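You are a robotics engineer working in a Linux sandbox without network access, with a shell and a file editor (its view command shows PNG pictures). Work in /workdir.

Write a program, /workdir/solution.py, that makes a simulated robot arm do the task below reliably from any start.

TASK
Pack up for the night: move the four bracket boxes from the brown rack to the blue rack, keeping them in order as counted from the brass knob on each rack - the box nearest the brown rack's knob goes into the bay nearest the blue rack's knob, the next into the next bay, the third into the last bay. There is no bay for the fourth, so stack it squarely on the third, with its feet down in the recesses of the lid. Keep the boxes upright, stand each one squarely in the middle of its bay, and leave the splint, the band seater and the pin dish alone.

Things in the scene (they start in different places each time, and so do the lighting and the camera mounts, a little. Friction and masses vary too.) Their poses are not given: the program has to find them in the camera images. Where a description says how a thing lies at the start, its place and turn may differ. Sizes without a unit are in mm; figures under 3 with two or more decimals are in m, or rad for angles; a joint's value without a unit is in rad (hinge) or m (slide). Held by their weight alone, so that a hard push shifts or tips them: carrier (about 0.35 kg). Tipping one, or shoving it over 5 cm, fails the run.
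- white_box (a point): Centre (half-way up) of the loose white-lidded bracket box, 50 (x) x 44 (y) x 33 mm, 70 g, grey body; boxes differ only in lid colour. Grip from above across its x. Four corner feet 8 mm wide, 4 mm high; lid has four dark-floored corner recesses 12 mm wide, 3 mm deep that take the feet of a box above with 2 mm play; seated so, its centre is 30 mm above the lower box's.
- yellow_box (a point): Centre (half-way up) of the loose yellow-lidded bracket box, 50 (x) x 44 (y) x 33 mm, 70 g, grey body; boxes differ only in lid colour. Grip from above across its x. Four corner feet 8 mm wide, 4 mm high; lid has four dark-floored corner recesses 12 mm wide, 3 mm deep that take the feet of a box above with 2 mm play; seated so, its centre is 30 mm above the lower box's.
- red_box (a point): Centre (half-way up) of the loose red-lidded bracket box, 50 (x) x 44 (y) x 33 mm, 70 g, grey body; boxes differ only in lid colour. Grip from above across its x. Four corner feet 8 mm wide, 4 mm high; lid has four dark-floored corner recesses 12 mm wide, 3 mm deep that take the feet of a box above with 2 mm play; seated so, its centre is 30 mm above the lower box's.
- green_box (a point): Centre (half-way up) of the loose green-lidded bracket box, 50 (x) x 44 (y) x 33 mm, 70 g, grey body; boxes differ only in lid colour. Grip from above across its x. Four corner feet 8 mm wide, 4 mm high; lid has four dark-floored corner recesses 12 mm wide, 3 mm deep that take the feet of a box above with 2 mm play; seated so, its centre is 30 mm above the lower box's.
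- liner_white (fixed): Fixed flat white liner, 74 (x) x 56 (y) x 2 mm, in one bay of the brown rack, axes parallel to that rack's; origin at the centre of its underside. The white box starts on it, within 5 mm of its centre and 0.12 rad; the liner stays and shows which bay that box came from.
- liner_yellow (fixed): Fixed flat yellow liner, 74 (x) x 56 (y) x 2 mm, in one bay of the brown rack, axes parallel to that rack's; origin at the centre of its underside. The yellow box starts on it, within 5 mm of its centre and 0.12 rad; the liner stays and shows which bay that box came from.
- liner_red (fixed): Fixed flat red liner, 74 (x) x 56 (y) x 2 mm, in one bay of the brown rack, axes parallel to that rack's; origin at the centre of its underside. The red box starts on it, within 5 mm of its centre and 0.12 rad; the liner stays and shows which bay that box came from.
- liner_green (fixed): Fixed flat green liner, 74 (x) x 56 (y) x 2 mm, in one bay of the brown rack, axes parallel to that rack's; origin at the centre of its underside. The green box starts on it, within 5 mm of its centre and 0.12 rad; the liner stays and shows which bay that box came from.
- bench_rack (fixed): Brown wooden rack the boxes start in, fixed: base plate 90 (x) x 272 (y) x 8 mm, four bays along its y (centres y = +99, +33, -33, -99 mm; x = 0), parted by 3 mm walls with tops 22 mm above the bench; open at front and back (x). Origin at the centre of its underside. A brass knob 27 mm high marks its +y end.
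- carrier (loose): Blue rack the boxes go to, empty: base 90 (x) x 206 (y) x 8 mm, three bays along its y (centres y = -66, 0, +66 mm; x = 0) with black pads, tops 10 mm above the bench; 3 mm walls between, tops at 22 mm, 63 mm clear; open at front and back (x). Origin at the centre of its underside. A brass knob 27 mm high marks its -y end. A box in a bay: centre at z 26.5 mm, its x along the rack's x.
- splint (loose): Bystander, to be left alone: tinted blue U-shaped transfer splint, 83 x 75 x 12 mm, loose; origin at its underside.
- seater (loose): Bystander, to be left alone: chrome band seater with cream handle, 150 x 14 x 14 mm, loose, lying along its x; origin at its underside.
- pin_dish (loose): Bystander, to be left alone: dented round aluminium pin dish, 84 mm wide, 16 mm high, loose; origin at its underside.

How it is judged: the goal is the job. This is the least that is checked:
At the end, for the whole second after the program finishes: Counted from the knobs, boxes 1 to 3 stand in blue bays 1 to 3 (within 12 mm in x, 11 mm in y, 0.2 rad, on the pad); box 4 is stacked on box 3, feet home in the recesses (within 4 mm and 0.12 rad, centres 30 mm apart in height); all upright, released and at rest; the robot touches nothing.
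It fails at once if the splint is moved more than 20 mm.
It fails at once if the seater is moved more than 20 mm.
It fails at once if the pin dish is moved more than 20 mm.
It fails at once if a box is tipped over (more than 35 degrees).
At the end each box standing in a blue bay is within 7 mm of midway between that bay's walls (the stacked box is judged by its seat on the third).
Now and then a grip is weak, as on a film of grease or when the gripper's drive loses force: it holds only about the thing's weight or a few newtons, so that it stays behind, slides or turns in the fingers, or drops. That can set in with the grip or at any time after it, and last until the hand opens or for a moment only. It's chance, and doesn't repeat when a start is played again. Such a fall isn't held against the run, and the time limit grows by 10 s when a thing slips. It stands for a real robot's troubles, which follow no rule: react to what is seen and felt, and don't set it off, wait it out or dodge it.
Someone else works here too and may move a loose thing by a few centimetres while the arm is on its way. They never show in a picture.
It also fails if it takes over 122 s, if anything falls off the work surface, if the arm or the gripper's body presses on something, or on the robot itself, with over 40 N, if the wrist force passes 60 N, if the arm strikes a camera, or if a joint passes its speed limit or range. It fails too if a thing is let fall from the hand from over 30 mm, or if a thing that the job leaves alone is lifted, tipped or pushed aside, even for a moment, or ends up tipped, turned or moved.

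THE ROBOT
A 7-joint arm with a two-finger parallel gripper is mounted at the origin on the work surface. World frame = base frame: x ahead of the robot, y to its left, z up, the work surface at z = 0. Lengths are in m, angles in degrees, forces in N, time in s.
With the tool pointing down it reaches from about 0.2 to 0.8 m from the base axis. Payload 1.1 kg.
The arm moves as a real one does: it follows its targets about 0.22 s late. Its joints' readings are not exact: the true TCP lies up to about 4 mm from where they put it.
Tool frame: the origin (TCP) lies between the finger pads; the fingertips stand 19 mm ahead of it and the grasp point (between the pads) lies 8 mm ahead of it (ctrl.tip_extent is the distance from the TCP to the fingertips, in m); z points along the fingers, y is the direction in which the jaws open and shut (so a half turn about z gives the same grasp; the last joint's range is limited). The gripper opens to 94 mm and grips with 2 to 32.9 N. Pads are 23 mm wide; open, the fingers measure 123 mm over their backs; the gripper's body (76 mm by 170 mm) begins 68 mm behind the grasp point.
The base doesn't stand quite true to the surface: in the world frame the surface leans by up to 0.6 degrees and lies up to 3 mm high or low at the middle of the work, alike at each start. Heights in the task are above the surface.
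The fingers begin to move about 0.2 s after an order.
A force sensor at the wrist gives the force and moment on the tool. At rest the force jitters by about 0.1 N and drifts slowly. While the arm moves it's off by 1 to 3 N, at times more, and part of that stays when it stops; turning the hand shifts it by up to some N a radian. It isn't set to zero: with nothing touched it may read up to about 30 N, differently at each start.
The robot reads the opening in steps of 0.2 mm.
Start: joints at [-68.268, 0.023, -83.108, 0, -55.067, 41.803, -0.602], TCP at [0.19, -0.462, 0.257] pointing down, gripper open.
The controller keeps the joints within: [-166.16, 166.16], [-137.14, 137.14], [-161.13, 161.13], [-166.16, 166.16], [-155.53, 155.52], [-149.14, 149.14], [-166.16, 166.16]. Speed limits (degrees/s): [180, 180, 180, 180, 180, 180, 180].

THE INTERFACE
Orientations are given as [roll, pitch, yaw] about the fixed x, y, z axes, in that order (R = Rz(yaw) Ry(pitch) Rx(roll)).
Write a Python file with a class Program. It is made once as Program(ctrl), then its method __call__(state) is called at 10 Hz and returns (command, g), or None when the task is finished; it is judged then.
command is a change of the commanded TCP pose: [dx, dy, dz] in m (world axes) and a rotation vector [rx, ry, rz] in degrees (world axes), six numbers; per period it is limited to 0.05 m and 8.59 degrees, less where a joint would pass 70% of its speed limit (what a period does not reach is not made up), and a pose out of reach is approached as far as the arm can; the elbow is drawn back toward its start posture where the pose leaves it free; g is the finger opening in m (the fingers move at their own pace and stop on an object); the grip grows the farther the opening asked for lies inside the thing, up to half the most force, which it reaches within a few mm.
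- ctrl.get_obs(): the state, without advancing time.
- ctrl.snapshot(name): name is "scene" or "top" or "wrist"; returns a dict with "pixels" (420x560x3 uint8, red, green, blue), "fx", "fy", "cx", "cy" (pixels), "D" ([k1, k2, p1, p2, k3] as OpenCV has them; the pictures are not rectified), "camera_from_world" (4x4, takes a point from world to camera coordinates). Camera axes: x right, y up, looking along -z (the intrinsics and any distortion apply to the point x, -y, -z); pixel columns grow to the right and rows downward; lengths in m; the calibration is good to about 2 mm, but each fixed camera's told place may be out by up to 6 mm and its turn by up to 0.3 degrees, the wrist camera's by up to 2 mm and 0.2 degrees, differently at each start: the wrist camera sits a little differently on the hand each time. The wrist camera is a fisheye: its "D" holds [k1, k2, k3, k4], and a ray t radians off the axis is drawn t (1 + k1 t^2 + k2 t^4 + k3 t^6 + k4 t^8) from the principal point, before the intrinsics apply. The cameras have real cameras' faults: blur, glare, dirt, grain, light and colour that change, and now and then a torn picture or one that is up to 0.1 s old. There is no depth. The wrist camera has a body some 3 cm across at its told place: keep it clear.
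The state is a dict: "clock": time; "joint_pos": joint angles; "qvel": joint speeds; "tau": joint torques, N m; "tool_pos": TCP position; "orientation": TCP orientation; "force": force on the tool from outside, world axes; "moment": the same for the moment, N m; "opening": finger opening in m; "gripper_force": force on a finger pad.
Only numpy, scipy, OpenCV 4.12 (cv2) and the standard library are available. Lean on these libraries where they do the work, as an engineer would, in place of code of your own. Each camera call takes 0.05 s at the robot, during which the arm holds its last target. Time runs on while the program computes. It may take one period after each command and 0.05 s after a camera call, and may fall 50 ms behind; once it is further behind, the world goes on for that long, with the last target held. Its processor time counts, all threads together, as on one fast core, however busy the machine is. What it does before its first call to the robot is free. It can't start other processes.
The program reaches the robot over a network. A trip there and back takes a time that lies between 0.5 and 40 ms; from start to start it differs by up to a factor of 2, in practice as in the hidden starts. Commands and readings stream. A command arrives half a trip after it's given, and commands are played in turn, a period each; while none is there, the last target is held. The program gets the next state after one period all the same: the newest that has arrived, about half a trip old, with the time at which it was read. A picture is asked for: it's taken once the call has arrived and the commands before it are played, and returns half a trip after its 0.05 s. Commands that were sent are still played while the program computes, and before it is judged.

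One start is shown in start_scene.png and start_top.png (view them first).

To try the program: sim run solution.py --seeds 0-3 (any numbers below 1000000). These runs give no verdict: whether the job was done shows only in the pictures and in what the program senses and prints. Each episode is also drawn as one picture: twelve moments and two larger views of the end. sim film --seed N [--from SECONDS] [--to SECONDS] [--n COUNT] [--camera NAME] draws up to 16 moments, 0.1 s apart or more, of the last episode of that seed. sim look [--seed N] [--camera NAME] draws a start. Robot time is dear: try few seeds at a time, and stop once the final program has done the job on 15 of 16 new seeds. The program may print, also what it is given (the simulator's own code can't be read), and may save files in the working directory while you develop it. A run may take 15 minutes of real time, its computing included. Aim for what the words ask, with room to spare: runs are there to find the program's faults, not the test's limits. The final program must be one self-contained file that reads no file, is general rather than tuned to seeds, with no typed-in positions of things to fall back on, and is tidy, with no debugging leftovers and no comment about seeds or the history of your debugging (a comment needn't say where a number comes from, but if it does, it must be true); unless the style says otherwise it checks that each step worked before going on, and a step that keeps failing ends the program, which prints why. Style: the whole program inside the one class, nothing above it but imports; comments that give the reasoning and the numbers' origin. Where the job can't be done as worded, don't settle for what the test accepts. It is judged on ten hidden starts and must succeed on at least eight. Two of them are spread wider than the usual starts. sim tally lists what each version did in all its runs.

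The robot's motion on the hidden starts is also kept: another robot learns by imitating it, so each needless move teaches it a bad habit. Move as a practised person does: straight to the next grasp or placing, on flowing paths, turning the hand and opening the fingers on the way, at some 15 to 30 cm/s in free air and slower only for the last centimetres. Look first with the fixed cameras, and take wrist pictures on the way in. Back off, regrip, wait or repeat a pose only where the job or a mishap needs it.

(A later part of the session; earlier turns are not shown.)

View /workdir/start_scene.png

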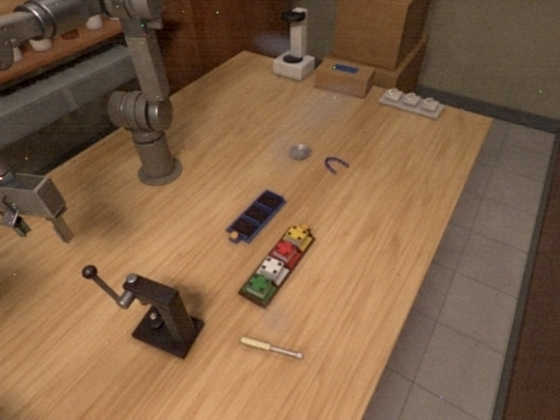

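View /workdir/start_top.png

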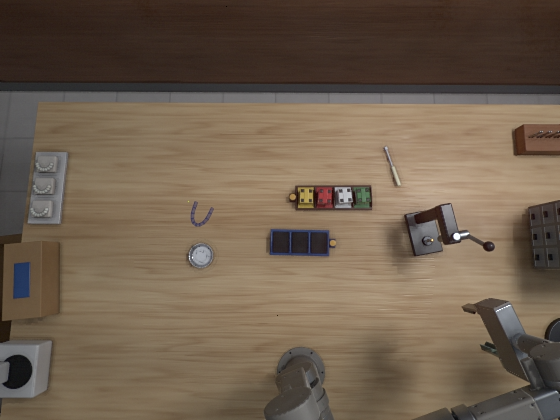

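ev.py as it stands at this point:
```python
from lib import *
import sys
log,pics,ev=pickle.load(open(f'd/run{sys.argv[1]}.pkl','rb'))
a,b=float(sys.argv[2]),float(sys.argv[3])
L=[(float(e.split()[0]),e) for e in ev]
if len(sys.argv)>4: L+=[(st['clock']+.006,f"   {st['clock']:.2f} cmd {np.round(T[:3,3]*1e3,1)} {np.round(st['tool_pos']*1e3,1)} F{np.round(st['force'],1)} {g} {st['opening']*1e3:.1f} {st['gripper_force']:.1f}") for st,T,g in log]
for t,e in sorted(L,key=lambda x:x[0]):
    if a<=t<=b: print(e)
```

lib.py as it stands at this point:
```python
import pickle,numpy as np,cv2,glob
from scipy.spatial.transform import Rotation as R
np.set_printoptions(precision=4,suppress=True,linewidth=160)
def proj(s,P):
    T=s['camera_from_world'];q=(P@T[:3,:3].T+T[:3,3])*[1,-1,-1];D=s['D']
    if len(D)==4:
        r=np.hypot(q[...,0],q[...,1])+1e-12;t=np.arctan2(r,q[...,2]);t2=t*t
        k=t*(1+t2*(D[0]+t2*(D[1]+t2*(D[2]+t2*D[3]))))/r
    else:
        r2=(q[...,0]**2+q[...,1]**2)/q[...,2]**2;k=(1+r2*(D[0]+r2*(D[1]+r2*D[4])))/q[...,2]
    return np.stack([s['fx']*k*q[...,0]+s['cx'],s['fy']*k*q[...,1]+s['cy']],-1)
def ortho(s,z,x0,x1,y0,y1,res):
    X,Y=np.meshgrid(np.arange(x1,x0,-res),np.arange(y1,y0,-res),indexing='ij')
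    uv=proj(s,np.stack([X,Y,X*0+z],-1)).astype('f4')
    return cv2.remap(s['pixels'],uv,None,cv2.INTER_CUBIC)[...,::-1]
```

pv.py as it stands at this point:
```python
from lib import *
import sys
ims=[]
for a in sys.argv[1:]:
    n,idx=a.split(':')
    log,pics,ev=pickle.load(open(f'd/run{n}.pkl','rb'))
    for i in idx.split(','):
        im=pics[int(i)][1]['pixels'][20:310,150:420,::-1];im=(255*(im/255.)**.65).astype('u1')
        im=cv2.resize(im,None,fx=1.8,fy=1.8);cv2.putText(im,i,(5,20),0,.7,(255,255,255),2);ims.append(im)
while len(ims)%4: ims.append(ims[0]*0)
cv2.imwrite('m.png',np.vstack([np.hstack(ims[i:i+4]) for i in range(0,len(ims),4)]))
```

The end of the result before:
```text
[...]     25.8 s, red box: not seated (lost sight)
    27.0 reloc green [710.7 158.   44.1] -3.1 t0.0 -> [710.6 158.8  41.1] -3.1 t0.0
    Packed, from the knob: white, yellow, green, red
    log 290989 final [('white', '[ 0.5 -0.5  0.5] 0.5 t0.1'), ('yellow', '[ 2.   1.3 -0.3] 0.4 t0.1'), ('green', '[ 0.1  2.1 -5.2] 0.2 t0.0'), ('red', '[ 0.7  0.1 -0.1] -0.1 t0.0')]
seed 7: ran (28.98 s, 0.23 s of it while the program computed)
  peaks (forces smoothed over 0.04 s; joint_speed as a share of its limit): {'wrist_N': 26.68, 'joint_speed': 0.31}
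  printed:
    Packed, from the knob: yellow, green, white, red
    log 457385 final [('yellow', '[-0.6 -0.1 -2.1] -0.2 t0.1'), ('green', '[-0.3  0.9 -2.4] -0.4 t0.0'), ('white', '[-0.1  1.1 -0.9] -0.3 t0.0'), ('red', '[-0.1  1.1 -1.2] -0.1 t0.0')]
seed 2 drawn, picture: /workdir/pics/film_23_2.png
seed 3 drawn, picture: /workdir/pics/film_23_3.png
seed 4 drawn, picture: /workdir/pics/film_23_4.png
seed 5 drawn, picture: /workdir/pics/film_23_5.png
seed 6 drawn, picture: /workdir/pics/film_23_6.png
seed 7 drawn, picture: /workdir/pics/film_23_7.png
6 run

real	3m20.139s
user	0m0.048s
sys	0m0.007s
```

```bash
cd /workdir; python3 ev.py 282218 0 9 | grep -E 'blue|END'|cut -c1-140;  python3 ev.py 282218 17.5 48 | grep -E 'green|yellow|grip|TOUCH|END' | cut -c1-140; echo; python3 ev.py 290989 0 4.2|cut -c1-140; python3 ev.py 290989 15 48 | grep -E 'green|grip|TOUCH|END' | cut -c1-140
```

View /workdir/pics/film_23_2.png

```text
3.55 #5  blue True 77/106 fit [708.2  50.2  -1. ] -7.9 t0.0 bel [708.8  50.5  -1.5] -7.9 t0.0 tool [481.  44. 131.] 
3.93 #6  blue True 65/100 fit [709.1  48.1  -1.9] -7.9 t0.0 bel [708.4  48.7  -1.5] -7.9 t0.0 tool [509.  73.  82.] 
4.32 #6 END arrived
5.00 #7 TRAVEL blue
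5.98 #9 *blue True 66/100 fit [723.8  39.3  -1.2] -7.3 t0.1 bel [708.7  45.9  -2.2] -7.6 t0.0 tool [579.  49. 104.] 
6.37 #10 *blue True 38/62 fit [721.8  40.4   1.7] -7.5 t0.0 bel [711.1  46.4  -0.7] -7.6 t0.0 tool [654.  14. 101.] 
6.75 #11 *blue True 23/31 fit [722.7  41.5   2. ] -8.1 t0.0 bel [719.2  44.9  -0.3] -7.7 t0.0 tool [699.  -8.  73.] 
6.75 #11 END target moved
6.75 #11 TRAVEL blue
7.33 #12 *blue True 20/27 fit [722.7  41.8   2. ] -8.1 t0.0 bel [721.7  43.7  -1. ] -7.8 t0.0 tool [704. -15.  72.] 
7.72 #13 *blue True 22/29 fit [722.8  41.8   2.3] -8.1 t0.0 bel [722.2  43.3  -0.6] -7.8 t0.0 tool [714. -17.  91.] 
8.20 #13 END arrived
8.70 #14  blue True 18/24 fit [723.2  42.3   1.8] -8.0 t0.0 bel [722.7  43.2   0.3] -7.9 t0.0 tool [715. -18.  42.] 
17.55 #29  green True 37/37 fit [491.1 -56.5  47.1] -5.0 t0.0 bel [491.1 -56.2  46.7] -4.9 t0.0 tool [491. -53.  43.] 
17.55 #29  yellow True 64/64 fit [ 483.9 -123.7   48.1] -5.5 t0.1 bel [ 483.9 -123.6   47.8] -5.5 t0.0 tool [491. -53.  43.] 
18.43 #30  grip [-3.3 -1.4 -4.2] 90.0 t0.0 fit 27/28 [-3.7 -1.3 -4.9] 89.8 t0.0
18.43 #30  yellow True 64/64 fit [ 484.1 -123.3   47.2] -5.4 t0.1 bel [ 484.1 -123.3   47.6] -5.5 t0.0 tool [502. -50.  79.] 
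19.02 #31  grip [-3.3 -1.4 -4.2] 89.9 t0.0 fit 28/28 [-3.3 -1.5 -4.2] 89.9 t0.0
19.02 #31  yellow True 64/64 fit [ 483.6 -122.3   46.2] -5.1 t0.1 bel [ 483.6 -122.5   47. ] -5.4 t0.1 tool [603.  14. 106.] 
19.40 #32  grip [-3.3 -1.5 -4.1] 89.9 t0.0 fit 28/28 [-3.2 -1.5 -4. ] 89.9 t0.0
19.78 #33  grip [-3.2 -1.5 -3.9] 89.9 t0.0 fit 28/28 [-3.  -1.5 -3.5] 89.8 t0.0
20.37 #33 END arrived
20.97 #33 TOUCH touched err [ 0.6 -0.1 -1.1] push 9.1
20.97 #34  grip [-3.2 -1.5 -3.7] 89.9 t0.0 fit 28/28 [-2.8 -1.5 -3.1] 89.9 t0.0
21.35 #34 TRAVEL yellow
22.25 #35  green True 26/32 fit [733.2 107.2  46.2] -8.3 t0.0 bel [732.8 107.1  45.8] -8.0 t0.0 tool [681.  66. 113.] 
22.83 #36 *yellow True 64/64 fit [ 481.7 -124.    46.5] -5.9 t0.1 bel [ 483.4 -122.6   46.9] -5.5 t0.1 tool [584. -26. 121.] 
23.22 #37 *yellow True 64/64 fit [ 483.6 -123.6   48.1] -5.7 t0.1 bel [ 483.8 -123.1   47.4] -5.6 t0.1 tool [524. -83. 109.] 
23.60 #38 *yellow True 49/49 fit [ 484.2 -123.1   47.4] -5.6 t0.1 bel [ 484.2 -123.1   47.3] -5.6 t0.1 tool [ 487. -116.   76.] 
23.98 #38 END arrived
24.28 #39  yellow True 37/37 fit [ 484.3 -123.4   47.7] -5.4 t0.1 bel [ 484.3 -123.3   47.5] -5.5 t0.1 tool [ 484. -120.   45.] 
24.57 #39 TRAVEL green
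25.47 #40  grip [-3.  -1.5 -3.4] 89.9 t0.0 fit 28/28 [-3.4 -1.4 -3.9] 89.8 t0.0
26.05 #41  grip [-3.1 -1.5 -3.5] 89.9 t0.0 fit 28/28 [-3.2 -1.5 -3.7] 89.8 t0.0
26.43 #42  grip [-3.1 -1.5 -3.5] 89.9 t0.0 fit 28/28 [-3.2 -1.5 -3.6] 89.7 t0.0
26.72 #43  grip [-3.1 -1.5 -3.6] 89.9 t0.0 fit 28/28 [-3.2 -1.5 -3.7] 89.7 t0.0
26.72 #43 *green False 13/25 fit [714.4 100.5  46.3] 1.4 t0.0 bel [732.8 107.1  45.8] -8.0 t0.0 tool [730. 100. 123.] 
26.90 #44  grip [-3.1 -1.5 -3.6] 89.8 t0.0 fit 28/28 [-3.2 -1.5 -3.8] 89.7 t0.0
26.90 #44 *green True 19/20 fit [731.5 102.9  42.7] -8.9 t0.0 bel [731.  102.2  45. ] -8.3 t0.0 tool [734. 107. 105.] 
28.18 #44 END arrived
28.38 #44 TOUCH touched err [0.9 0.7 2.4] push 1.0
28.38 #45  grip [-3.1 -1.5 -3.5] 89.8 t0.0 fit 28/28 [-3.1 -1.5 -3.5] 89.7 t0.0
28.38 #45 TRAVEL green
28.97 #46  grip [-3.1 -1.5 -3.5] 89.8 t0.0 fit 28/28 [-3.  -1.5 -3.4] 89.7 t0.0
28.97 #46 *green False 8/14 fit [715.7 101.4  42.6] -7.3 t0.0 bel [731.  102.2  45. ] -8.3 t0.0 tool [729. 105.  90.] 
29.25 #47  grip [-3.1 -1.5 -3.6] 89.8 t0.0 fit 28/28 [-3.3 -1.5 -3.8] 89.7 t0.0
29.25 #47 *green True 23/23 fit [729.5 105.2  43.5] -8.5 t0.0 bel [729.6 104.3  45. ] -8.4 t0.0 tool [734. 106. 120.] 
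29.63 #48  grip [-3.1 -1.5 -3.6] 89.8 t0.0 fit 28/28 [-3.1 -1.5 -3.5] 89.7 t0.0
29.63 #48 *green False 17/32 fit [718.4  86.   49.2] -19.0 t0.0 bel [729.6 104.3  45. ] -8.4 t0.0 tool [732. 105.  89.] 
30.72 #48 END arrived
31.12 #48 TOUCH touched err [0.  3.7 1.1] push 7.8
31.12 #49  grip [-3.1 -1.5 -3.6] 89.8 t0.0 fit 28/28 [-3.1 -1.5 -3.5] 89.7 t0.0
32.30 #50 *yellow True 64/64 fit [729.5 108.2  75.2] -8.3 t0.0 bel [729.5 108.2  75.5] -8.3 t0.0 tool [731. 112. 137.] 
32.48 #51 *yellow True 64/64 fit [729.4 108.3  75.3] -8.3 t0.0 bel [729.5 108.2  75.4] -8.3 t0.0 tool [731. 112. 149.] 
32.67 #52 *yellow True 64/64 fit [729.5 108.3  75.1] -8.4 t0.0 bel [729.5 108.3  75.3] -8.3 t0.0 tool [731. 112. 151.] 
33.65 #53  green False 37/64 fit [725.   82.2  67.3] -8.0 t0.0 bel [729.6 104.3  45. ] -8.4 t0.0 tool [732. 132. 143.] 
33.65 #53  yellow True 64/64 fit [729.3 108.1  74.9] -8.3 t0.0 bel [729.4 108.1  75.1] -8.3 t0.0 tool [732. 132. 143.] 
33.65 #53 TRAVEL yellow
34.37 #54  green False 40/64 fit [724.8  82.   68.1] -8.6 t0.0 bel [729.6 104.3  45. ] -8.4 t0.0 tool [733. 132. 162.] 
34.37 #54 *yellow True 64/64 fit [729.2 108.4  74.1] -8.5 t0.0 bel [729.2 108.3  74.5] -8.4 t0.0 tool [733. 132. 162.] 
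34.75 #55  green False 40/64 fit [724.7  82.1  66.1] -8.6 t0.0 bel [729.6 104.3  45. ] -8.4 t0.0 tool [732. 131. 175.] 
34.75 #55 *yellow True 64/64 fit [729.2 108.3  74. ] -8.6 t0.0 bel [729.2 108.3  74.4] -8.4 t0.0 tool [732. 131. 175.] 
36.33 #55 END arrived
36.53 #56  green False 4/14 fit [729.7 104.8  45.3] -8.4 t0.0 bel [729.6 104.3  45. ] -8.4 t0.0 tool [730. 102.  30.] 
36.82 #56 TRAVEL green
37.32 #57  grip [  6.   -1.5 -43.4] 90.0 t0.0 none
37.60 #58  grip [  6.   -1.5 -43.4] 90.0 t0.0 none
37.78 #59  grip [  6.   -1.5 -43.4] 90.0 t0.0 none
37.97 #60  grip [  6.   -1.5 -43.4] 90.0 t0.0 none
38.15 #61  grip [  6.   -1.5 -43.4] 90.0 t0.0 none
38.33 #62  grip [  6.   -1.5 -43.4] 90.0 t0.0 none
38.52 #63  grip [  6.   -1.5 -43.4] 90.0 t0.0 none
38.70 #64  grip [  6.   -1.5 -43.4] 90.0 t0.0 none
38.88 #65  grip [  6.   -1.5 -43.4] 90.0 t0.0 none
38.88 #65 END lost sight
40.37 #66  grip [  6.   -1.5 -43.4] 90.0 t0.0 none
41.99 #68  grip [  6.   -1.5 -43.4] 90.0 t0.0 none
41.99 #68  green False 23/64 fit [716.3  83.6  41.5] -9.2 t0.0 bel [729.6 104.3  45. ] -8.4 t0.0 tool [710. 177. 179.] 
43.59 #69  grip [  6.   -1.5 -43.4] 90.0 t0.0 none
43.59 #69  green False 23/64 fit [722.   87.   42.4] -8.4 t0.0 bel [729.6 104.3  45. ] -8.4 t0.0 tool [785. 216. 179.] 
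45.45 #70  grip [  6.   -1.5 -43.4] 90.0 t0.0 none
45.45 #70  green False 5/12 fit [714.1 161.4  45. ] -16.1 t0.0 bel [729.6 104.3  45. ] -8.4 t0.0 tool [768.  98. 177.] 

0.00 #2 TRAVEL white
2.92 #3  green True 60/64 fit [575.4   9.1  39.8] 1.6 t0.0 bel [573.6   7.5  41.8] 1.6 t0.0 tool [391. -33. 205.] 
2.92 #3  red True 60/64 fit [572.4 -57.7  42.4] -4.1 t0.0 bel [571.4 -58.6  43.3] -4.1 t0.0 tool [391. -33. 205.] 
3.51 #4  blue True 90/110 fit [709.9  92.1   0.3] -3.0 t0.0 bel [709.4  91.6   0.6] -3.0 t0.0 tool [481.  60. 169.] 
3.51 #4 *white True 15/20 fit [581.4 152.4  40.8] -29.3 t0.0 bel [577.5 148.   44. ] -27.4 t0.0 tool [481.  60. 169.] 
3.51 #4  yellow True 61/61 fit [571.2  75.7  43.3] -2.9 t0.0 bel [571.3  75.8  43.2] -2.9 t0.0 tool [481.  60. 169.] 
3.51 #4  green True 60/64 fit [573.1   6.8  40. ] 1.6 t0.0 bel [573.3   7.2  40.7] 1.6 t0.0 tool [481.  60. 169.] 
3.51 #4  red True 64/64 fit [571.2 -59.   40.9] -4.2 t0.0 bel [571.1 -58.6  41.9] -4.2 t0.0 tool [481.  60. 169.] 
3.89 #5  blue True 88/110 fit [707.8  91.3   2.7] -3.1 t0.1 bel [708.8  91.7   1.5] -3.1 t0.0 tool [537. 112. 133.] 
3.89 #5 *white False 41/42 fit [571.2 142.7  48.8] -3.1 t0.0 bel [577.5 148.   44. ] -27.4 t0.0 tool [537. 112. 133.] DOUBT
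3.89 #5  yellow True 64/64 fit [570.5  75.   44.7] -3.1 t0.0 bel [571.   75.5  44. ] -3.0 t0.0 tool [537. 112. 133.] 
3.89 #5  green True 64/64 fit [571.6   6.1  42.9] 2.0 t0.0 bel [572.6   6.8  41.7] 1.8 t0.0 tool [537. 112. 133.] 
3.89 #5  red True 64/64 fit [569.2 -59.5  43.4] -4.3 t0.0 bel [570.2 -58.8  42.4] -4.2 t0.0 tool [537. 112. 133.] 
4.08 #6  blue True 82/107 fit [707.8  91.3   2.6] -3.3 t0.1 bel [708.4  91.6   1.8] -3.2 t0.1 tool [558. 132. 106.] 
4.08 #6 *white True 48/48 fit [571.7 143.6  47.1] -3.2 t0.0 bel [571.7 143.6  47.1] -3.2 t0.0 tool [558. 132. 106.] 
4.08 #6  yellow True 64/64 fit [570.2  74.6  46.1] -3.1 t0.0 bel [571.1  75.5  44.6] -3.1 t0.0 tool [558. 132. 106.] 
4.08 #6  green True 64/64 fit [570.8   5.9  44.9] 2.0 t0.0 bel [572.1   6.8  42.6] 1.9 t0.0 tool [558. 132. 106.] 
4.08 #6  red True 64/64 fit [568.1 -60.   43.9] -4.6 t0.0 bel [568.9 -59.5  42.9] -4.4 t0.0 tool [558. 132. 106.] 
15.01 #27 *green True 56/64 fit [567.9   5.9  46.8] 1.8 t0.1 bel [569.7   6.6  47.1] 1.9 t0.1 tool [673.  74. 115.] 
15.39 #28 *green True 61/64 fit [570.    6.6  46.7] 1.6 t0.1 bel [570.    6.5  46.9] 1.8 t0.1 tool [608.  34. 114.] 
15.78 #29 *green True 44/47 fit [570.5   6.5  47.9] 2.0 t0.1 bel [570.2   6.5  47.1] 1.9 t0.1 tool [572.  13.  77.] 
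16.16 #29 END arrived
16.46 #30  green True 29/38 fit [570.5   6.1  48.7] 2.6 t0.1 bel [570.5   6.4  48.1] 2.1 t0.1 tool [570.  10.  44.] 
17.23 #31  grip [-3.2 -1.9 -3.5] 90.0 t0.0 fit 23/29 [-3.2 -1.9 -3.3] 90.1 t0.0
17.72 #32  grip [-3.2 -1.9 -3.5] 90.0 t0.0 fit 16/38 [-1.9 -2.4 14.8] 89.8 t0.0
18.10 #33  grip [-3.1 -2.1 -3.5] 89.9 t0.0 fit 22/28 [-3.  -2.4 -3.3] 89.5 t0.0
18.48 #34  grip [-3.2 -2.2 -3.6] 89.9 t0.0 fit 25/28 [-3.3 -2.2 -3.9] 89.5 t0.0
18.87 #34 END arrived
19.37 #34 TOUCH touched err [ 0.1  0.2 -0.2] push 9.5
19.37 #35  grip [-3.2 -2.2 -3.7] 89.8 t0.0 fit 22/28 [-3.3 -2.2 -3.9] 89.5 t0.0
20.35 #36  green True 44/48 fit [710.9 157.9  46. ] -3.1 t0.0 bel [710.9 157.8  46.4] -3.1 t0.0 tool [707. 158.  82.] 
22.07 #39 END arrived
22.66 #40 TRAVEL green
23.36 #41  grip [-2.5 -2.1 -2.8] 89.9 t0.0 fit 24/29 [-2.5 -2.1 -2.9] 89.7 t0.0
23.93 #42  grip [-2.4 -2.2 -2.6] 89.9 t0.0 fit 24/28 [-2.2 -2.4 -2.2] 89.7 t0.0
24.32 #43  grip [-2.5 -2.1 -2.4] 89.8 t0.0 fit 23/29 [-2.7 -2.  -2.6] 89.7 t0.0
24.32 #43 *green False 14/20 fit [720.4 140.   44.3] -3.6 t0.0 bel [710.9 157.8  46.4] -3.1 t0.0 tool [697. 126. 142.] 
24.50 #44  grip [-2.5 -2.2 -2.4] 89.8 t0.0 fit 25/28 [-2.3 -2.2 -2.2] 89.7 t0.0
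24.50 #44 *green False 23/32 fit [714.1 133.2  53.7] -2.9 t0.0 bel [710.9 157.8  46.4] -3.1 t0.0 tool [710. 148. 123.] 
24.68 #45  grip [-2.5 -2.1 -2. ] 89.8 t0.0 fit 23/29 [-2.4 -2.1 -1.7] 89.8 t0.0
24.68 #45 *green False 23/32 fit [716.1 135.   57.8] 8.3 t0.0 bel [710.9 157.8  46.4] -3.1 t0.0 tool [712. 156. 107.] 
24.87 #46  grip [-2.5 -2.2 -2.6] 89.8 t0.0 fit 25/29 [-2.6 -2.3 -3.1] 89.6 t0.0
24.87 #46 *green False 19/32 fit [720.4 138.3  46. ] 9.3 t0.0 bel [710.9 157.8  46.4] -3.1 t0.0 tool [715. 160.  98.] 
25.05 #47  grip [-2.5 -2.2 -2.8] 89.8 t0.0 fit 23/29 [-2.7 -2.3 -3.1] 89.6 t0.0
25.05 #47 *green False 20/32 fit [717.  137.3  51.5] 9.8 t0.0 bel [710.9 157.8  46.4] -3.1 t0.0 tool [714. 160.  92.] 
25.23 #48  grip [-2.5 -2.2 -3. ] 89.8 t0.0 fit 24/29 [-2.7 -2.2 -3.3] 89.6 t0.0
25.23 #48 *green False 19/32 fit [717.9 138.   44.9] 7.7 t0.0 bel [710.9 157.8  46.4] -3.1 t0.0 tool [713. 160.  90.] 
25.41 #49  grip [-2.5 -2.2 -3. ] 89.7 t0.0 fit 22/29 [-2.6 -2.3 -3. ] 89.6 t0.0
25.41 #49 *green False 17/32 fit [716.5 137.9  46.3] 8.3 t0.0 bel [710.9 157.8  46.4] -3.1 t0.0 tool [713. 160.  89.] 
25.59 #50  grip [-2.5 -2.2 -2.8] 89.7 t0.0 fit 24/29 [-2.5 -2.3 -2.7] 89.7 t0.0
25.59 #50 *green False 27/37 fit [717.9 132.   58. ] -2.5 t0.0 bel [710.9 157.8  46.4] -3.1 t0.0 tool [713. 160.  88.] 
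25.77 #51  grip [-2.5 -2.2 -2.9] 89.7 t0.0 fit 23/29 [-2.3 -2.3 -2.7] 89.8 t0.0
25.77 #51 *green False 20/33 fit [715.9 134.3  47.8] -3.0 t0.0 bel [710.9 157.8  46.4] -3.1 t0.0 tool [713. 160.  88.] 
25.77 #51 END lost sight
26.96 #52  grip [-2.5 -2.2 -3. ] 89.7 t0.0 fit 27/29 [-2.7 -2.3 -3.3] 89.5 t0.0
26.96 #52  green True 52/52 fit [710.6 158.6  41.9] -3.1 t0.0 bel [710.7 158.   44.1] -3.1 t0.0 tool [712. 178. 142.] 
26.96 #52 TRAVEL green
27.68 #53  grip [-2.5 -2.2 -2.3] 89.7 t0.0 fit 23/29 [-2.3 -2.  -1.6] 89.9 t0.0
27.68 #53 *green True 32/32 fit [710.5 158.8  41.9] -2.8 t0.0 bel [710.6 158.8  41.4] -3.0 t0.0 tool [713. 170. 129.] 
28.27 #53 END arrived
28.77 #53 TOUCH touched err [ 0.3 -0.1 -0.6] push 6.8
28.77 #54  grip [-2.5 -2.2 -2.9] 89.7 t0.0 fit 23/29 [-2.9 -2.3 -3.7] 89.5 t0.1
```

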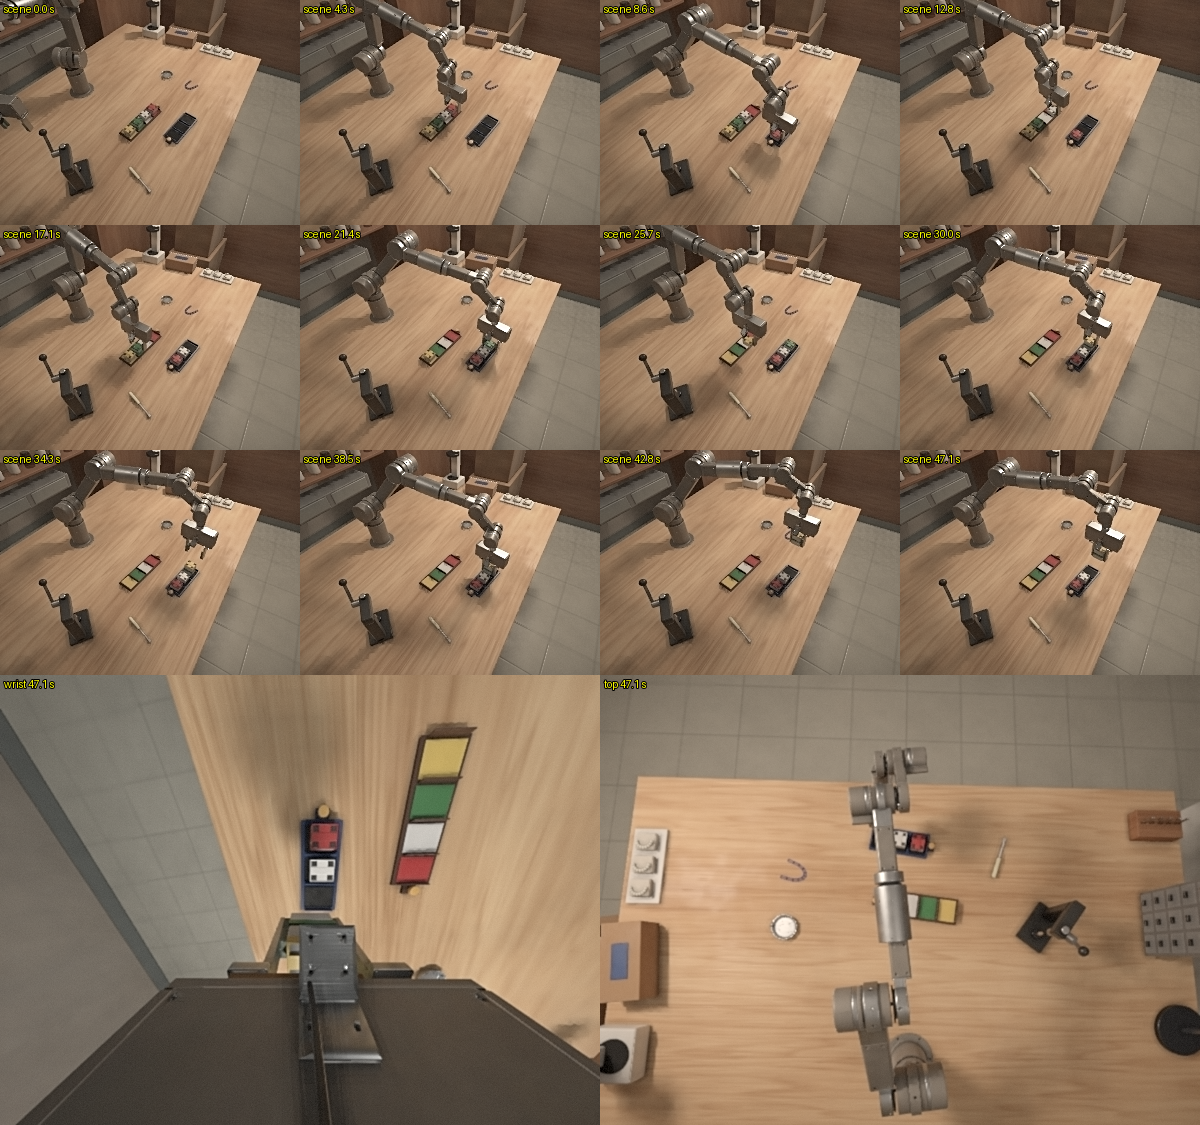

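```bash
cd /workdir; cat > tr.py <<'E'
from lib import *
import sys
log,pics,ev=pickle.load(open(f'd/run{sys.argv[1]}.pkl','rb'))
for st,T,g in log:
    if float(sys.argv[2])<=st['clock']<=float(sys.argv[3]): print(f"{st['clock']:.2f} {np.round(T[:3,3]*1e3,1)} {np.round(st['tool_pos']*1e3,1)} {np.round(st['orientation'],1)} F{np.round(st['force'],1)} {st['opening']*1e3:.1f} {st['gripper_force']:.1f}", np.round(st['joint_pos']) if len(sys.argv)>4 else '')
E
python3 tr.py 282218 26.2 28.5 1; python3 tr.py 282218 30 31.7; python3 tr.py 282218 33.4 36.8 | awk 'NR%2'; python3 pv.py 282218:34,35,44,47 290989:36,44,45,46
```

View /workdir/m.png

```text
26.23 [716.4  93.1 132.5] [661.1  35.4 142.2] [179.8  -0.1  82.3] F[-0.8 -2.1 -7.7] 50.0 16.4 [  3.  29. -65.   0. -42.  44. 100.]
26.33 [733.8 109.2 123.9] [673.2  47.5 141.7] [180.   -0.   82.1] F[-1.2 -1.8 -6.7] 50.0 16.5 [  4.  31. -62.   0. -42.  45. 101.]
26.43 [734.7 110.  106.3] [689.4  61.6 141.5] [179.9  -0.1  81.9] F[-0.4 -2.1 -6.7] 50.0 16.5 [  5.  34. -59.   0. -41.  47. 103.]
26.62 [734.7 110.   93.8] [720.4  89.3 133.8] [179.8  -0.1  81.7] F[ 1.  -1.6 -7.5] 50.0 16.5 [  7.  40. -51.   0. -38.  50. 105.]
26.72 [734.7 110.   86.2] [728.6  97.6 126.7] [179.8  -0.1  81.6] F[-0.4 -1.8 -6.9] 50.0 16.5 [  7.  42. -49.   0. -38.  51. 106.]
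26.90 [732.9 105.1  79.6] [733.5 105.7 106.9] [180.   -0.   81.7] F[-0.6 -2.4 -8.1] 50.0 16.4 [  8.  44. -49.   0. -36.  50. 106.]
27.08 [732.9 105.1  76.1] [736.4 109.4  95.8] [179.7  -0.1  81.8] F[-0.6 -1.3 -7.8] 50.0 16.4 [  8.  45. -49.   0. -36.  50. 106.]
27.18 [732.9 105.1  76.1] [735.4 109.5  89.6] [179.8  -0.1  81.8] F[-0.5 -2.4 -7.4] 50.0 16.5 [  8.  45. -50.   0. -36.  49. 106.]
27.28 [732.9 105.1  76.1] [733.7 109.3  83.7] [179.9  -0.1  81.8] F[-0.4 -2.  -8.1] 50.0 16.4 [  8.  45. -50.   0. -36.  49. 106.]
27.38 [732.9 105.1  76.1] [732.7 109.1  79.3] [180.   -0.   81.8] F[-1.2 -1.9 -7.6] 50.0 16.4 [  8.  45. -51.   0. -36.  49. 106.]
27.48 [732.9 105.1  76.1] [732.4 109.1  77.3] [-180.    -0.    81.8] F[-0.7 -2.6 -7.4] 50.0 16.5 [  8.  45. -51.   0. -36.  48. 106.]
27.58 [732.9 105.1  76.1] [732.4 109.1  76.6] [180.   -0.   81.8] F[-0.7 -2.5 -7.4] 50.0 16.5 [  8.  45. -51.   0. -36.  48. 106.]
27.68 [732.9 105.1  76.1] [732.4 109.1  76.3] [180.   -0.   81.8] F[-0.6 -2.3 -7.2] 50.0 16.4 [  8.  45. -51.   0. -35.  48. 106.]
27.78 [732.9 105.1  76.1] [732.5 108.4  76.1] [180.   -0.   81.7] F[-0.6 -2.5 -7.1] 50.0 16.4 [  8.  45. -51.   0. -35.  48. 106.]
27.88 [732.9 105.1  76.1] [732.6 107.   76. ] [180.   -0.   81.6] F[-1.  -2.5 -7.2] 50.0 16.5 [  8.  45. -51.   0. -35.  48. 106.]
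27.98 [732.9 105.1  74.1] [732.7 106.2  75.9] [-180.    -0.    81.5] F[-0.6 -2.2 -7.3] 50.0 16.4 [  8.  45. -51.   0. -35.  48. 106.]
28.08 [732.9 105.1  71.2] [732.7 105.8  75.8] [-180.    -0.    81.5] F[-0.8 -2.2 -7.1] 50.0 16.4 [  8.  45. -51.   0. -35.  48. 106.]
28.18 [732.9 105.1  70.2] [732.8 105.7  75.5] [-180.    -0.    81.5] F[-0.9 -2.3 -7.1] 50.0 16.4 [  8.  45. -51.   0. -35.  48. 106.]
28.28 [732.9 105.1  74.9] [733.1 105.7  74.9] [179.9  -0.   81.5] F[-1.7 -2.1 -3.1] 50.0 16.4 [  8.  45. -51.   0. -35.  48. 106.]
28.38 [732.9 105.1  76.9] [733.8 105.8  73.6] [179.8  -0.1  81.5] F[-0.2 -1.9 -6.2] 50.0 16.5 [  8.  45. -51.   0. -35.  48. 106.]
30.02 [731.5 107.2  76.2] [731.8 105.1  76.8] [180.    0.   81.2] F[-1.  -2.5 -7.2] 50.0 16.5 
30.12 [731.5 107.2  76.2] [731.8 105.1  76.5] [180.    0.   81.2] F[-0.9 -2.4 -7.2] 50.0 16.4 
30.22 [731.5 107.2  76.2] [731.8 105.1  76.3] [180.    0.   81.2] F[-0.9 -2.1 -7.2] 50.0 16.5 
30.32 [731.5 107.2  76.2] [731.8 105.1  76.1] [180.    0.   81.2] F[-0.7 -2.3 -7.3] 50.0 16.4 
30.42 [731.5 107.2  76.2] [731.7 105.2  76. ] [180.    0.   81.2] F[-0.7 -2.5 -7.3] 50.0 16.4 
30.52 [731.5 107.2  74.2] [731.5 106.6  75.9] [180.    0.   81.3] F[-0.8 -2.3 -7.1] 50.0 16.5 
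30.62 [731.5 107.2  71.3] [731.2 108.5  75.7] [-180.     0.    81.5] F[-1.1 -2.3 -7.4] 50.0 16.4 
30.72 [731.5 107.2  70.3] [730.9 110.   75.4] [-180.     0.1   81.6] F[-1.2 -2.5 -7.1] 50.0 16.5 
30.82 [731.5 107.2  69.3] [731.  110.7  74.7] [-180.     0.1   81.7] F[-1.1 -3.7 -5.4] 50.0 16.5 
30.92 [731.5 107.2  68.3] [731.7 110.8  73.4] [179.9   0.   81.7] F[-0.7 -3.5 -6.2] 50.0 16.4 
31.02 [731.5 107.2  72.3] [731.5 110.9  72.3] [179.9   0.   81.7] F[-2.2 -2.5  0.3] 50.0 16.5 
31.12 [731.5 107.2  72.3] [731.6 110.9  72.3] [179.9   0.   81.7] F[-3.  -2.4  0.7] 50.0 16.5 
31.30 [731.5 107.2  72.3] [731.6 110.9  72.3] [179.9   0.   81.7] F[-3.2 -2.5  0.7] 50.0 16.4 
31.40 [731.5 107.2  72.3] [731.6 110.9  72.3] [179.9   0.   81.7] F[-3.2 -2.3  0.5] 50.0 16.4 
31.50 [731.5 107.2  75.7] [731.6 110.8  71.9] [179.9   0.   81.7] F[-0.8 -2.4 -6.2] 56.9 0.0 
31.60 [731.5 107.2  84.8] [731.5 110.8  71.8] [179.9   0.   81.7] F[-0.7 -2.5 -6.8] 72.4 0.0 
31.70 [731.5 107.2  97.6] [731.5 110.8  71.8] [179.9   0.   81.7] F[-0.8 -2.3 -6.6] 75.6 0.0 
33.45 [732.5 128.  141.7] [730.9 127.3 146.7] [180.   -0.1  81.7] F[-0.7 -2.2 -6.3] 76.0 0.0 
33.65 [732.5 128.  143.7] [731.4 131.7 142.7] [-180.    -0.    81.8] F[-0.8 -2.2 -6.5] 76.0 0.0 
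34.07 [732.5 128.  165.7] [731.9 132.2 141.9] [-180.    -0.    81.7] F[-0.9 -2.4 -6.5] 76.0 0.0 
34.27 [732.  125.2 211.6] [732.7 132.4 148.7] [-180.    -0.    81.7] F[ 0.3 -2.4 -7.1] 76.0 0.0 
34.55 [729.6 111.2 101.7] [733.  132.5 191.2] [-179.9   -0.    81.8] F[-1.7 -1.  -6.1] 76.0 0.0 
34.75 [729.6 111.2  82.9] [733.2 132.  181.6] [179.5  -0.2  82.3] F[-1.1 -2.4 -7. ] 76.0 0.0 
35.03 [729.6 111.2  76.4] [730.5 125.5 144.8] [179.7  -0.2  82.2] F[-1.2 -2.2 -7. ] 76.0 0.0 
35.23 [729.6 111.2  76.4] [730.2 122.5 128.9] [179.9  -0.1  82. ] F[-0.3 -2.6 -6.8] 76.0 0.0 
35.43 [729.6 111.2  76.4] [729.9 121.6 122.6] [-180.    -0.1   81.9] F[-0.9 -2.  -6.7] 76.0 0.0 
35.63 [729.6 111.2  76.4] [730.  121.5 121.6] [-180.    -0.1   81.9] F[-0.8 -2.2 -6.6] 76.0 0.0 
35.83 [729.6 111.2  76.4] [730.  121.5 121.2] [-180.    -0.1   81.9] F[-0.6 -2.2 -6.4] 76.0 0.0 
36.03 [729.6 111.2  76.4] [732.  120.4 114.3] [179.7  -0.2  81.9] F[-0.5 -1.6 -4.3] 76.0 0.0 
36.23 [729.6 111.2  71.5] [729.2 107.5  55.8] [-179.8   -0.    81.4] F[-0.6 -1.7 -7.8] 76.0 0.0 
36.43 [729.6 111.2  71.5] [729.  102.4  33.4] [-179.9   -0.1   81.2] F[-0.8 -2.7 -7.1] 76.0 0.0 
36.72 [729.6 111.2  71.5] [730.6 102.   30.9] [179.8  -0.1  81.2] F[-10.4   0.2  24.6] 54.5 16.8
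```

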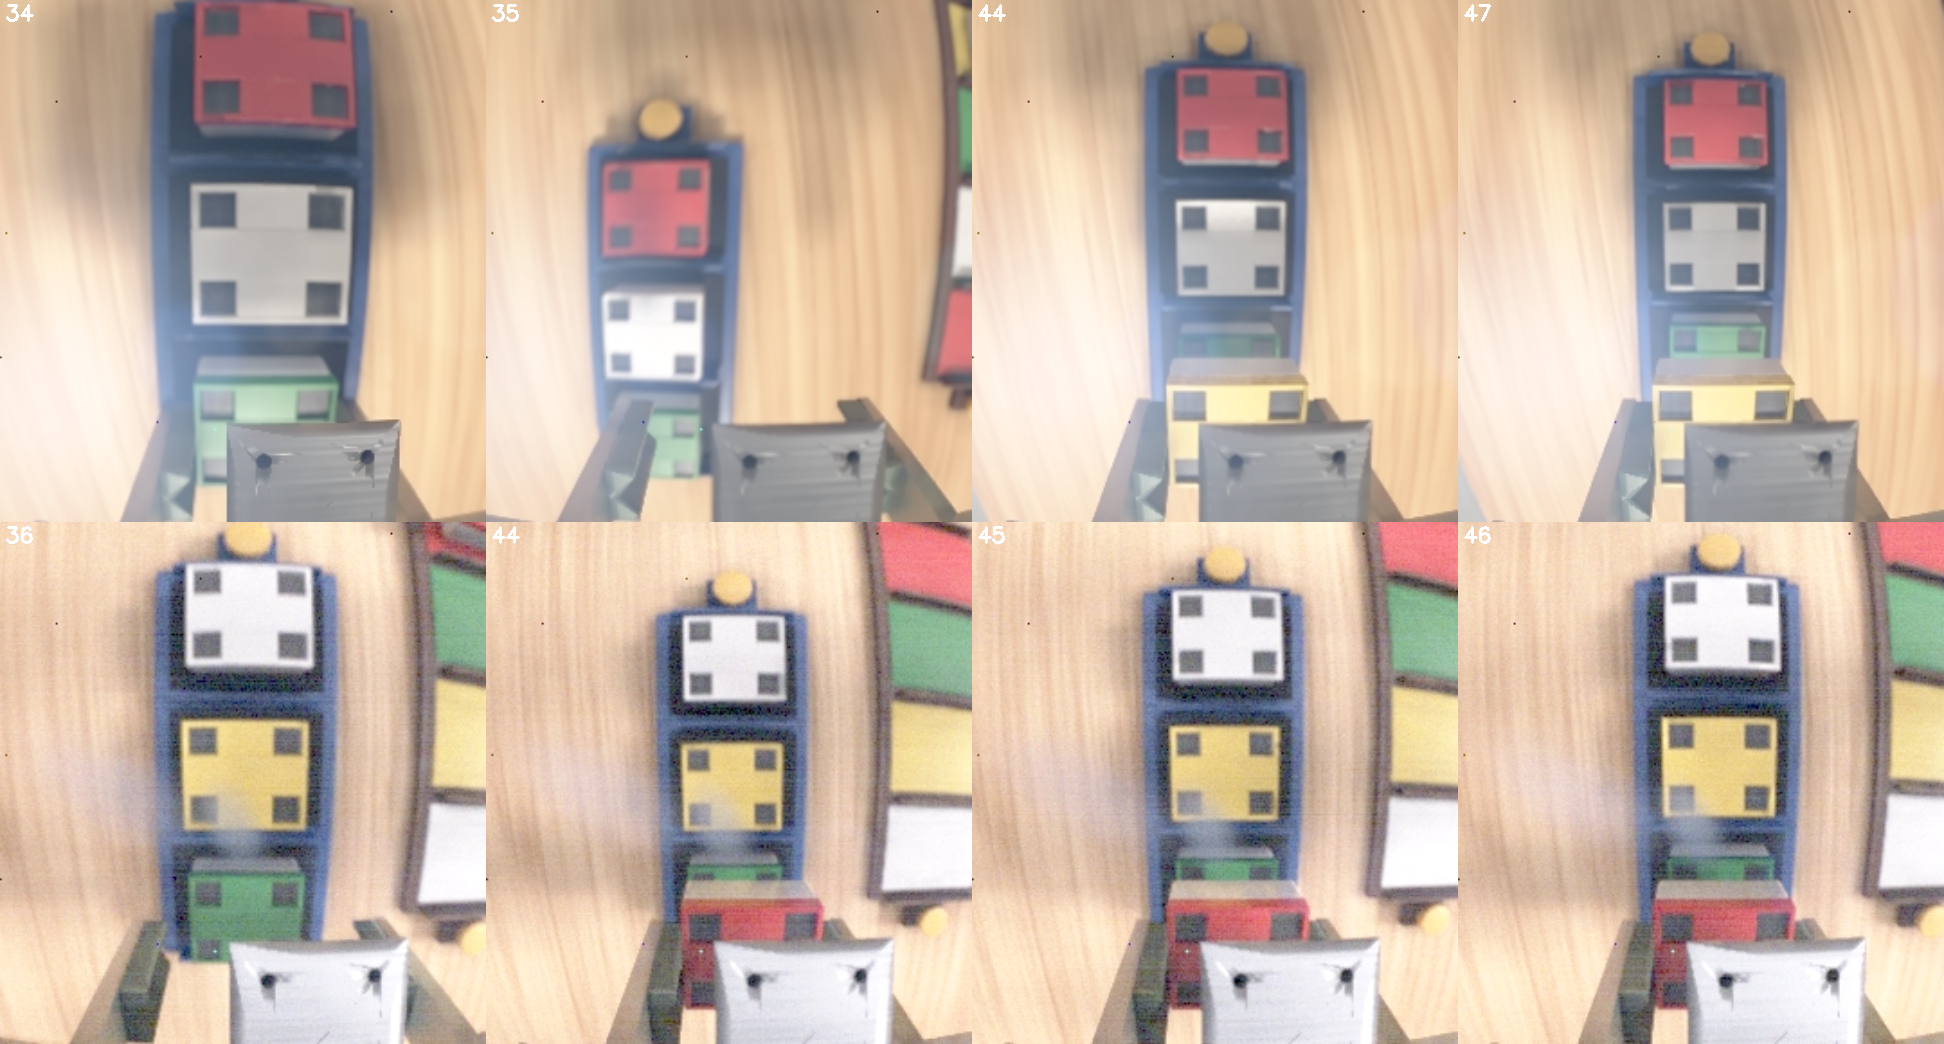

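```bash
cd /workdir; python3 ev.py 282218 13 36 | grep -E 'white|green True' | cut -c1-140; python3 ev.py 290989 12 36 | grep -E 'yellow' | cut -c1-140; for n in 499637 515237 456565 457385; do echo $n; python3 ev.py $n 0 40 | grep -E 'TOUCH|DOUBT'; python3 ev.py $n 22.8 40 | grep '\*'|cut -c1-140; done
```

```text
15.52 #25  white True 53/53 fit [722.8  41.9  44.8] -7.9 t0.0 bel [722.8  41.8  45.8] -7.8 t0.0 tool [716.  44.  82.] 
16.10 #26 *green True 60/64 fit [487.2 -56.1  44.3] -5.0 t0.0 bel [490.  -55.6  46. ] -4.8 t0.0 tool [611.   2. 121.] 
16.48 #27 *green True 64/64 fit [489.8 -55.8  44.9] -5.0 t0.0 bel [490.2 -55.8  45.5] -4.9 t0.0 tool [535. -30. 110.] 
16.87 #28 *green True 48/50 fit [490.9 -56.3  46.7] -4.9 t0.0 bel [490.6 -56.2  45.9] -4.9 t0.0 tool [494. -48.  74.] 
17.55 #29  green True 37/37 fit [491.1 -56.5  47.1] -5.0 t0.0 bel [491.1 -56.2  46.7] -4.9 t0.0 tool [491. -53.  43.] 
19.40 #32  white True 53/55 fit [722.6  41.5  44.9] -7.6 t0.0 bel [722.9  41.6  45.1] -7.7 t0.0 tool [672.  60. 103.] 
19.78 #33  white True 64/64 fit [722.6  41.6  45. ] -7.6 t0.0 bel [722.8  41.7  45. ] -7.7 t0.0 tool [726.  97.  81.] 
20.97 #34  white True 64/64 fit [722.5  41.4  46.4] -7.7 t0.0 bel [722.5  41.4  46. ] -7.7 t0.0 tool [734. 110.  41.] 
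22.25 #35  white True 64/64 fit [722.6  41.6  44.8] -8.1 t0.0 bel [722.4  41.3  45.6] -7.8 t0.0 tool [681.  66. 113.] 
22.25 #35  green True 26/32 fit [733.2 107.2  46.2] -8.3 t0.0 bel [732.8 107.1  45.8] -8.0 t0.0 tool [681.  66. 113.] 
26.05 #41  white True 48/48 fit [724.2  43.2  40.8] -7.7 t0.0 bel [722.7  41.3  44.6] -7.8 t0.0 tool [633.  10. 142.] 
26.43 #42  white True 58/58 fit [722.9  42.4  42.5] -7.4 t0.0 bel [722.4  41.7  44. ] -7.7 t0.0 tool [695.  67. 141.] 
26.72 #43  white True 64/64 fit [722.3  41.7  43.5] -7.7 t0.0 bel [722.3  41.7  43.8] -7.7 t0.0 tool [730. 100. 123.] 
26.90 #44  white True 64/64 fit [722.3  41.6  43.8] -7.8 t0.0 bel [722.3  41.6  43.8] -7.7 t0.0 tool [734. 107. 105.] 
26.90 #44 *green True 19/20 fit [731.5 102.9  42.7] -8.9 t0.0 bel [731.  102.2  45. ] -8.3 t0.0 tool [734. 107. 105.] 
28.38 #45  white True 64/64 fit [722.4  41.4  45.9] -7.7 t0.0 bel [722.3  41.5  44.9] -7.7 t0.0 tool [733. 106.  73.] 
28.97 #46  white True 64/64 fit [722.4  41.5  45.1] -7.6 t0.0 bel [722.4  41.5  44.9] -7.7 t0.0 tool [729. 105.  90.] 
29.25 #47  white True 64/64 fit [722.2  41.5  44.8] -7.8 t0.0 bel [722.2  41.5  45. ] -7.7 t0.0 tool [734. 106. 120.] 
29.25 #47 *green True 23/23 fit [729.5 105.2  43.5] -8.5 t0.0 bel [729.6 104.3  45. ] -8.4 t0.0 tool [734. 106. 120.] 
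29.63 #48  white True 64/64 fit [722.3  41.5  45.3] -7.8 t0.0 bel [722.2  41.5  45. ] -7.7 t0.0 tool [732. 105.  89.] 
31.12 #49  white True 64/64 fit [722.3  41.3  45.6] -7.7 t0.1 bel [722.3  41.4  45.3] -7.7 t0.0 tool [732. 111.  72.] 
32.30 #50  white True 64/64 fit [722.   41.5  45. ] -7.6 t0.0 bel [722.   41.5  45.2] -7.7 t0.0 tool [731. 112. 137.] 
32.48 #51  white True 64/64 fit [722.   41.5  44.3] -7.6 t0.0 bel [722.   41.5  45.1] -7.7 t0.0 tool [731. 112. 149.] 
32.67 #52  white True 64/64 fit [722.   41.5  42.9] -7.7 t0.0 bel [722.   41.4  44.7] -7.7 t0.0 tool [731. 112. 151.] 
33.65 #53  white True 64/64 fit [721.9  41.4  44.2] -7.6 t0.0 bel [722.   41.4  44.7] -7.7 t0.0 tool [732. 132. 143.] 
34.37 #54  white True 64/64 fit [721.8  41.4  44. ] -7.6 t0.0 bel [721.8  41.4  44.6] -7.6 t0.0 tool [733. 132. 162.] 
34.75 #55  white True 61/64 fit [721.6  41.2  42. ] -7.8 t0.1 bel [721.8  41.3  44.5] -7.7 t0.0 tool [732. 131. 175.] 
14.62 #26  yellow True 47/48 fit [709.   92.3  46.3] -2.9 t0.0 bel [709.   92.3  46.6] -2.8 t0.0 tool [705.  94.  61.] 
15.01 #27  yellow True 34/40 fit [709.4  92.5  46.8] -3.2 t0.0 bel [709.   92.3  46.9] -2.9 t0.0 tool [673.  74. 115.] 
17.72 #32  yellow True 54/54 fit [709.9  93.8  43.5] -2.7 t0.0 bel [709.2  92.6  45.9] -2.8 t0.0 tool [625.  60. 106.] 
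18.10 #33  yellow True 48/48 fit [709.5  93.1  43.2] -3.0 t0.0 bel [709.3  92.7  44.7] -2.9 t0.0 tool [682. 119. 102.] 
18.48 #34  yellow True 64/64 fit [708.7  91.9  46.6] -2.9 t0.0 bel [709.   92.6  45.3] -2.9 t0.0 tool [711. 155.  72.] 
19.37 #35  yellow True 64/64 fit [708.7  91.8  47.5] -2.7 t0.0 bel [708.7  91.9  46.9] -2.8 t0.0 tool [713. 161.  43.] 
20.35 #36  yellow True 64/64 fit [708.7  91.6  47.4] -2.9 t0.0 bel [708.7  91.7  47. ] -2.8 t0.0 tool [707. 158.  82.] 
20.93 #37  yellow True 30/30 fit [710.   94.2  44.4] -3.2 t0.0 bel [708.6  91.8  46.2] -2.9 t0.0 tool [646.  62. 122.] 
23.93 #42  yellow True 29/29 fit [709.5  93.5  43.6] -2.6 t0.0 bel [708.6  92.   45.8] -2.9 t0.0 tool [650.  58. 144.] 
24.32 #43  yellow True 64/64 fit [709.   92.9  43.4] -2.6 t0.0 bel [708.6  92.1  45. ] -2.8 t0.0 tool [697. 126. 142.] 
24.50 #44  yellow True 64/64 fit [708.8  92.3  44.7] -2.7 t0.0 bel [708.6  92.1  45. ] -2.7 t0.0 tool [710. 148. 123.] 
24.68 #45  yellow True 64/64 fit [708.7  92.1  45.5] -2.7 t0.0 bel [708.7  92.2  45.1] -2.7 t0.0 tool [712. 156. 107.] 
24.87 #46  yellow True 64/64 fit [708.6  91.9  46. ] -2.9 t0.0 bel [708.7  92.   45.4] -2.8 t0.0 tool [715. 160.  98.] 
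25.05 #47  yellow True 64/64 fit [708.7  91.9  45.9] -2.7 t0.1 bel [708.6  92.   45.5] -2.7 t0.0 tool [714. 160.  92.] 
25.23 #48  yellow True 64/64 fit [708.7  91.8  46. ] -2.8 t0.1 bel [708.7  91.9  45.7] -2.8 t0.0 tool [713. 160.  90.] 
25.41 #49  yellow True 64/64 fit [708.7  91.9  46.5] -2.9 t0.1 bel [708.6  91.9  45.9] -2.8 t0.1 tool [713. 160.  89.] 
25.59 #50  yellow True 64/64 fit [708.7  91.9  46.6] -2.8 t0.1 bel [708.7  91.9  46. ] -2.8 t0.1 tool [713. 160.  88.] 
25.77 #51  yellow True 64/64 fit [708.7  91.9  46.5] -2.8 t0.1 bel [708.7  91.9  46.1] -2.8 t0.1 tool [713. 160.  88.] 
26.96 #52  yellow True 64/64 fit [708.5  91.9  44.3] -2.7 t0.1 bel [708.6  91.9  45.8] -2.8 t0.1 tool [712. 178. 142.] 
27.68 #53  yellow True 64/64 fit [708.6  91.6  44.7] -2.7 t0.1 bel [708.6  91.9  45.7] -2.8 t0.1 tool [713. 170. 129.] 
28.77 #54  yellow True 64/64 fit [708.7  91.8  47. ] -2.8 t0.1 bel [708.6  91.8  46.4] -2.8 t0.1 tool [713. 161.  74.] 
29.95 #55  yellow True 64/64 fit [708.7  91.9  45.5] -2.8 t0.1 bel [708.7  91.9  46.3] -2.8 t0.1 tool [713. 161. 138.] 
499637
7.72 #11 TOUCH touched err [-0.2 -0.8  2.1] push 15.8
13.06 #21 TOUCH touched err [-0.2  0.1 -0.4] push 10.0
18.46 #31 TOUCH touched err [-0.2  0.2  0.6] push 11.1
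24.51 #41 TOUCH touched err [-0.1  0.4 -0.5] push 12.1
23.26 #40 *yellow False 13/21 fit [516.4 101.2  47.3] -23.7 t0.0 bel [523.9 120.5  47.5] -6.4 t0.0 tool [558.  79. 143.] 
23.53 #41 *yellow True 16/16 fit [524.  120.4  46.1] -6.5 t0.0 bel [524.  120.2  46.7] -6.5 t0.0 tool [531. 115. 123.] 
25.68 #43 *red True 62/62 fit [523.9 121.4  76.3] -6.5 t0.0 bel [523.9 121.2  77.3] -6.5 t0.0 tool [526. 123. 137.] 
515237
8.30 #11 TOUCH touched err [ 0.7 -0.2  2.2] push 12.3
14.82 #22 TOUCH touched err [ 0.  -0.  -2.7] push 6.9
20.49 #33 TOUCH touched err [ 0.2 -0.5  0.3] push 8.0
26.02 #43 TOUCH touched err [-0.1 -0.   0.1] push 9.7
24.37 #41 *yellow True 64/64 fit [589.5 -54.7  43.1] -5.1 t0.0 bel [589.  -54.6  43.3] -5.4 t0.0 tool [480.  -9. 125.] 
24.75 #42 *yellow True 56/56 fit [589.  -53.9  41.3] -5.0 t0.0 bel [589.1 -54.4  42.8] -5.3 t0.0 tool [551. -32. 141.] 
25.13 #43 *yellow True 24/24 fit [588.4 -54.2  43.9] -5.5 t0.0 bel [588.7 -54.3  43. ] -5.3 t0.0 tool [590. -48. 109.] 
27.20 #45 *white True 53/55 fit [588.6 -54.   74.3] -5.5 t0.0 bel [588.6 -54.   74.3] -5.4 t0.0 tool [591. -52. 136.] 
456565
7.75 #11 TOUCH touched err [-0.3  0.1  1.3] push 16.1
13.60 #21 TOUCH touched err [-0.4  0.1 -0. ] push 14.2
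19.82 #31 TOUCH touched err [-0.2  0.2  1.4] push 20.2
26.67 #42 TOUCH touched err [-0.6  0.4  0.4] push 8.5
25.44 #40 *yellow False 11/19 fit [450.7 139.3  48.1] -23.0 t0.0 bel [458.7 158.1  46.4] -8.6 t0.0 tool [493. 115. 139.] 
25.72 #41 *yellow False 12/12 fit [459.3 158.2  45.3] -8.9 t0.0 bel [458.7 158.1  46.4] -8.6 t0.0 tool [467. 152. 121.] 
25.89 #42 *yellow True 16/16 fit [458.9 156.6  44.8] -8.2 t0.0 bel [459.  156.4  45.2] -8.4 t0.0 tool [463. 158. 104.] 
27.84 #44 *white True 52/52 fit [459.1 157.2  75.4] -8.6 t0.0 bel [459.1 157.1  75.9] -8.5 t0.0 tool [462. 160. 136.] 
457385
8.23 #11 TOUCH touched err [ 0.1 -0.7  2.8] push 25.3
14.18 #21 TOUCH touched err [-0.2  0.1 -0.7] push 16.2
19.93 #31 TOUCH touched err [-0.4  0.3  0.9] push 12.5
26.38 #41 TOUCH touched err [-0.2  0.3 -0.4] push 13.8
25.08 #40 *white False 16/19 fit [394.5 206.5  51.5] 4.8 t0.0 bel [394.9 224.6  48.6] 4.8 t0.0 tool [431. 196. 142.] 
25.38 #41 *white True 17/17 fit [394.6 224.7  47.6] 4.9 t0.0 bel [394.8 224.5  48.1] 4.9 t0.0 tool [399. 223. 120.] 
27.57 #43 *red True 64/64 fit [394.5 225.7  76.7] 4.7 t0.0 bel [394.5 225.6  77.8] 4.7 t0.0 tool [395. 228. 137.]
```

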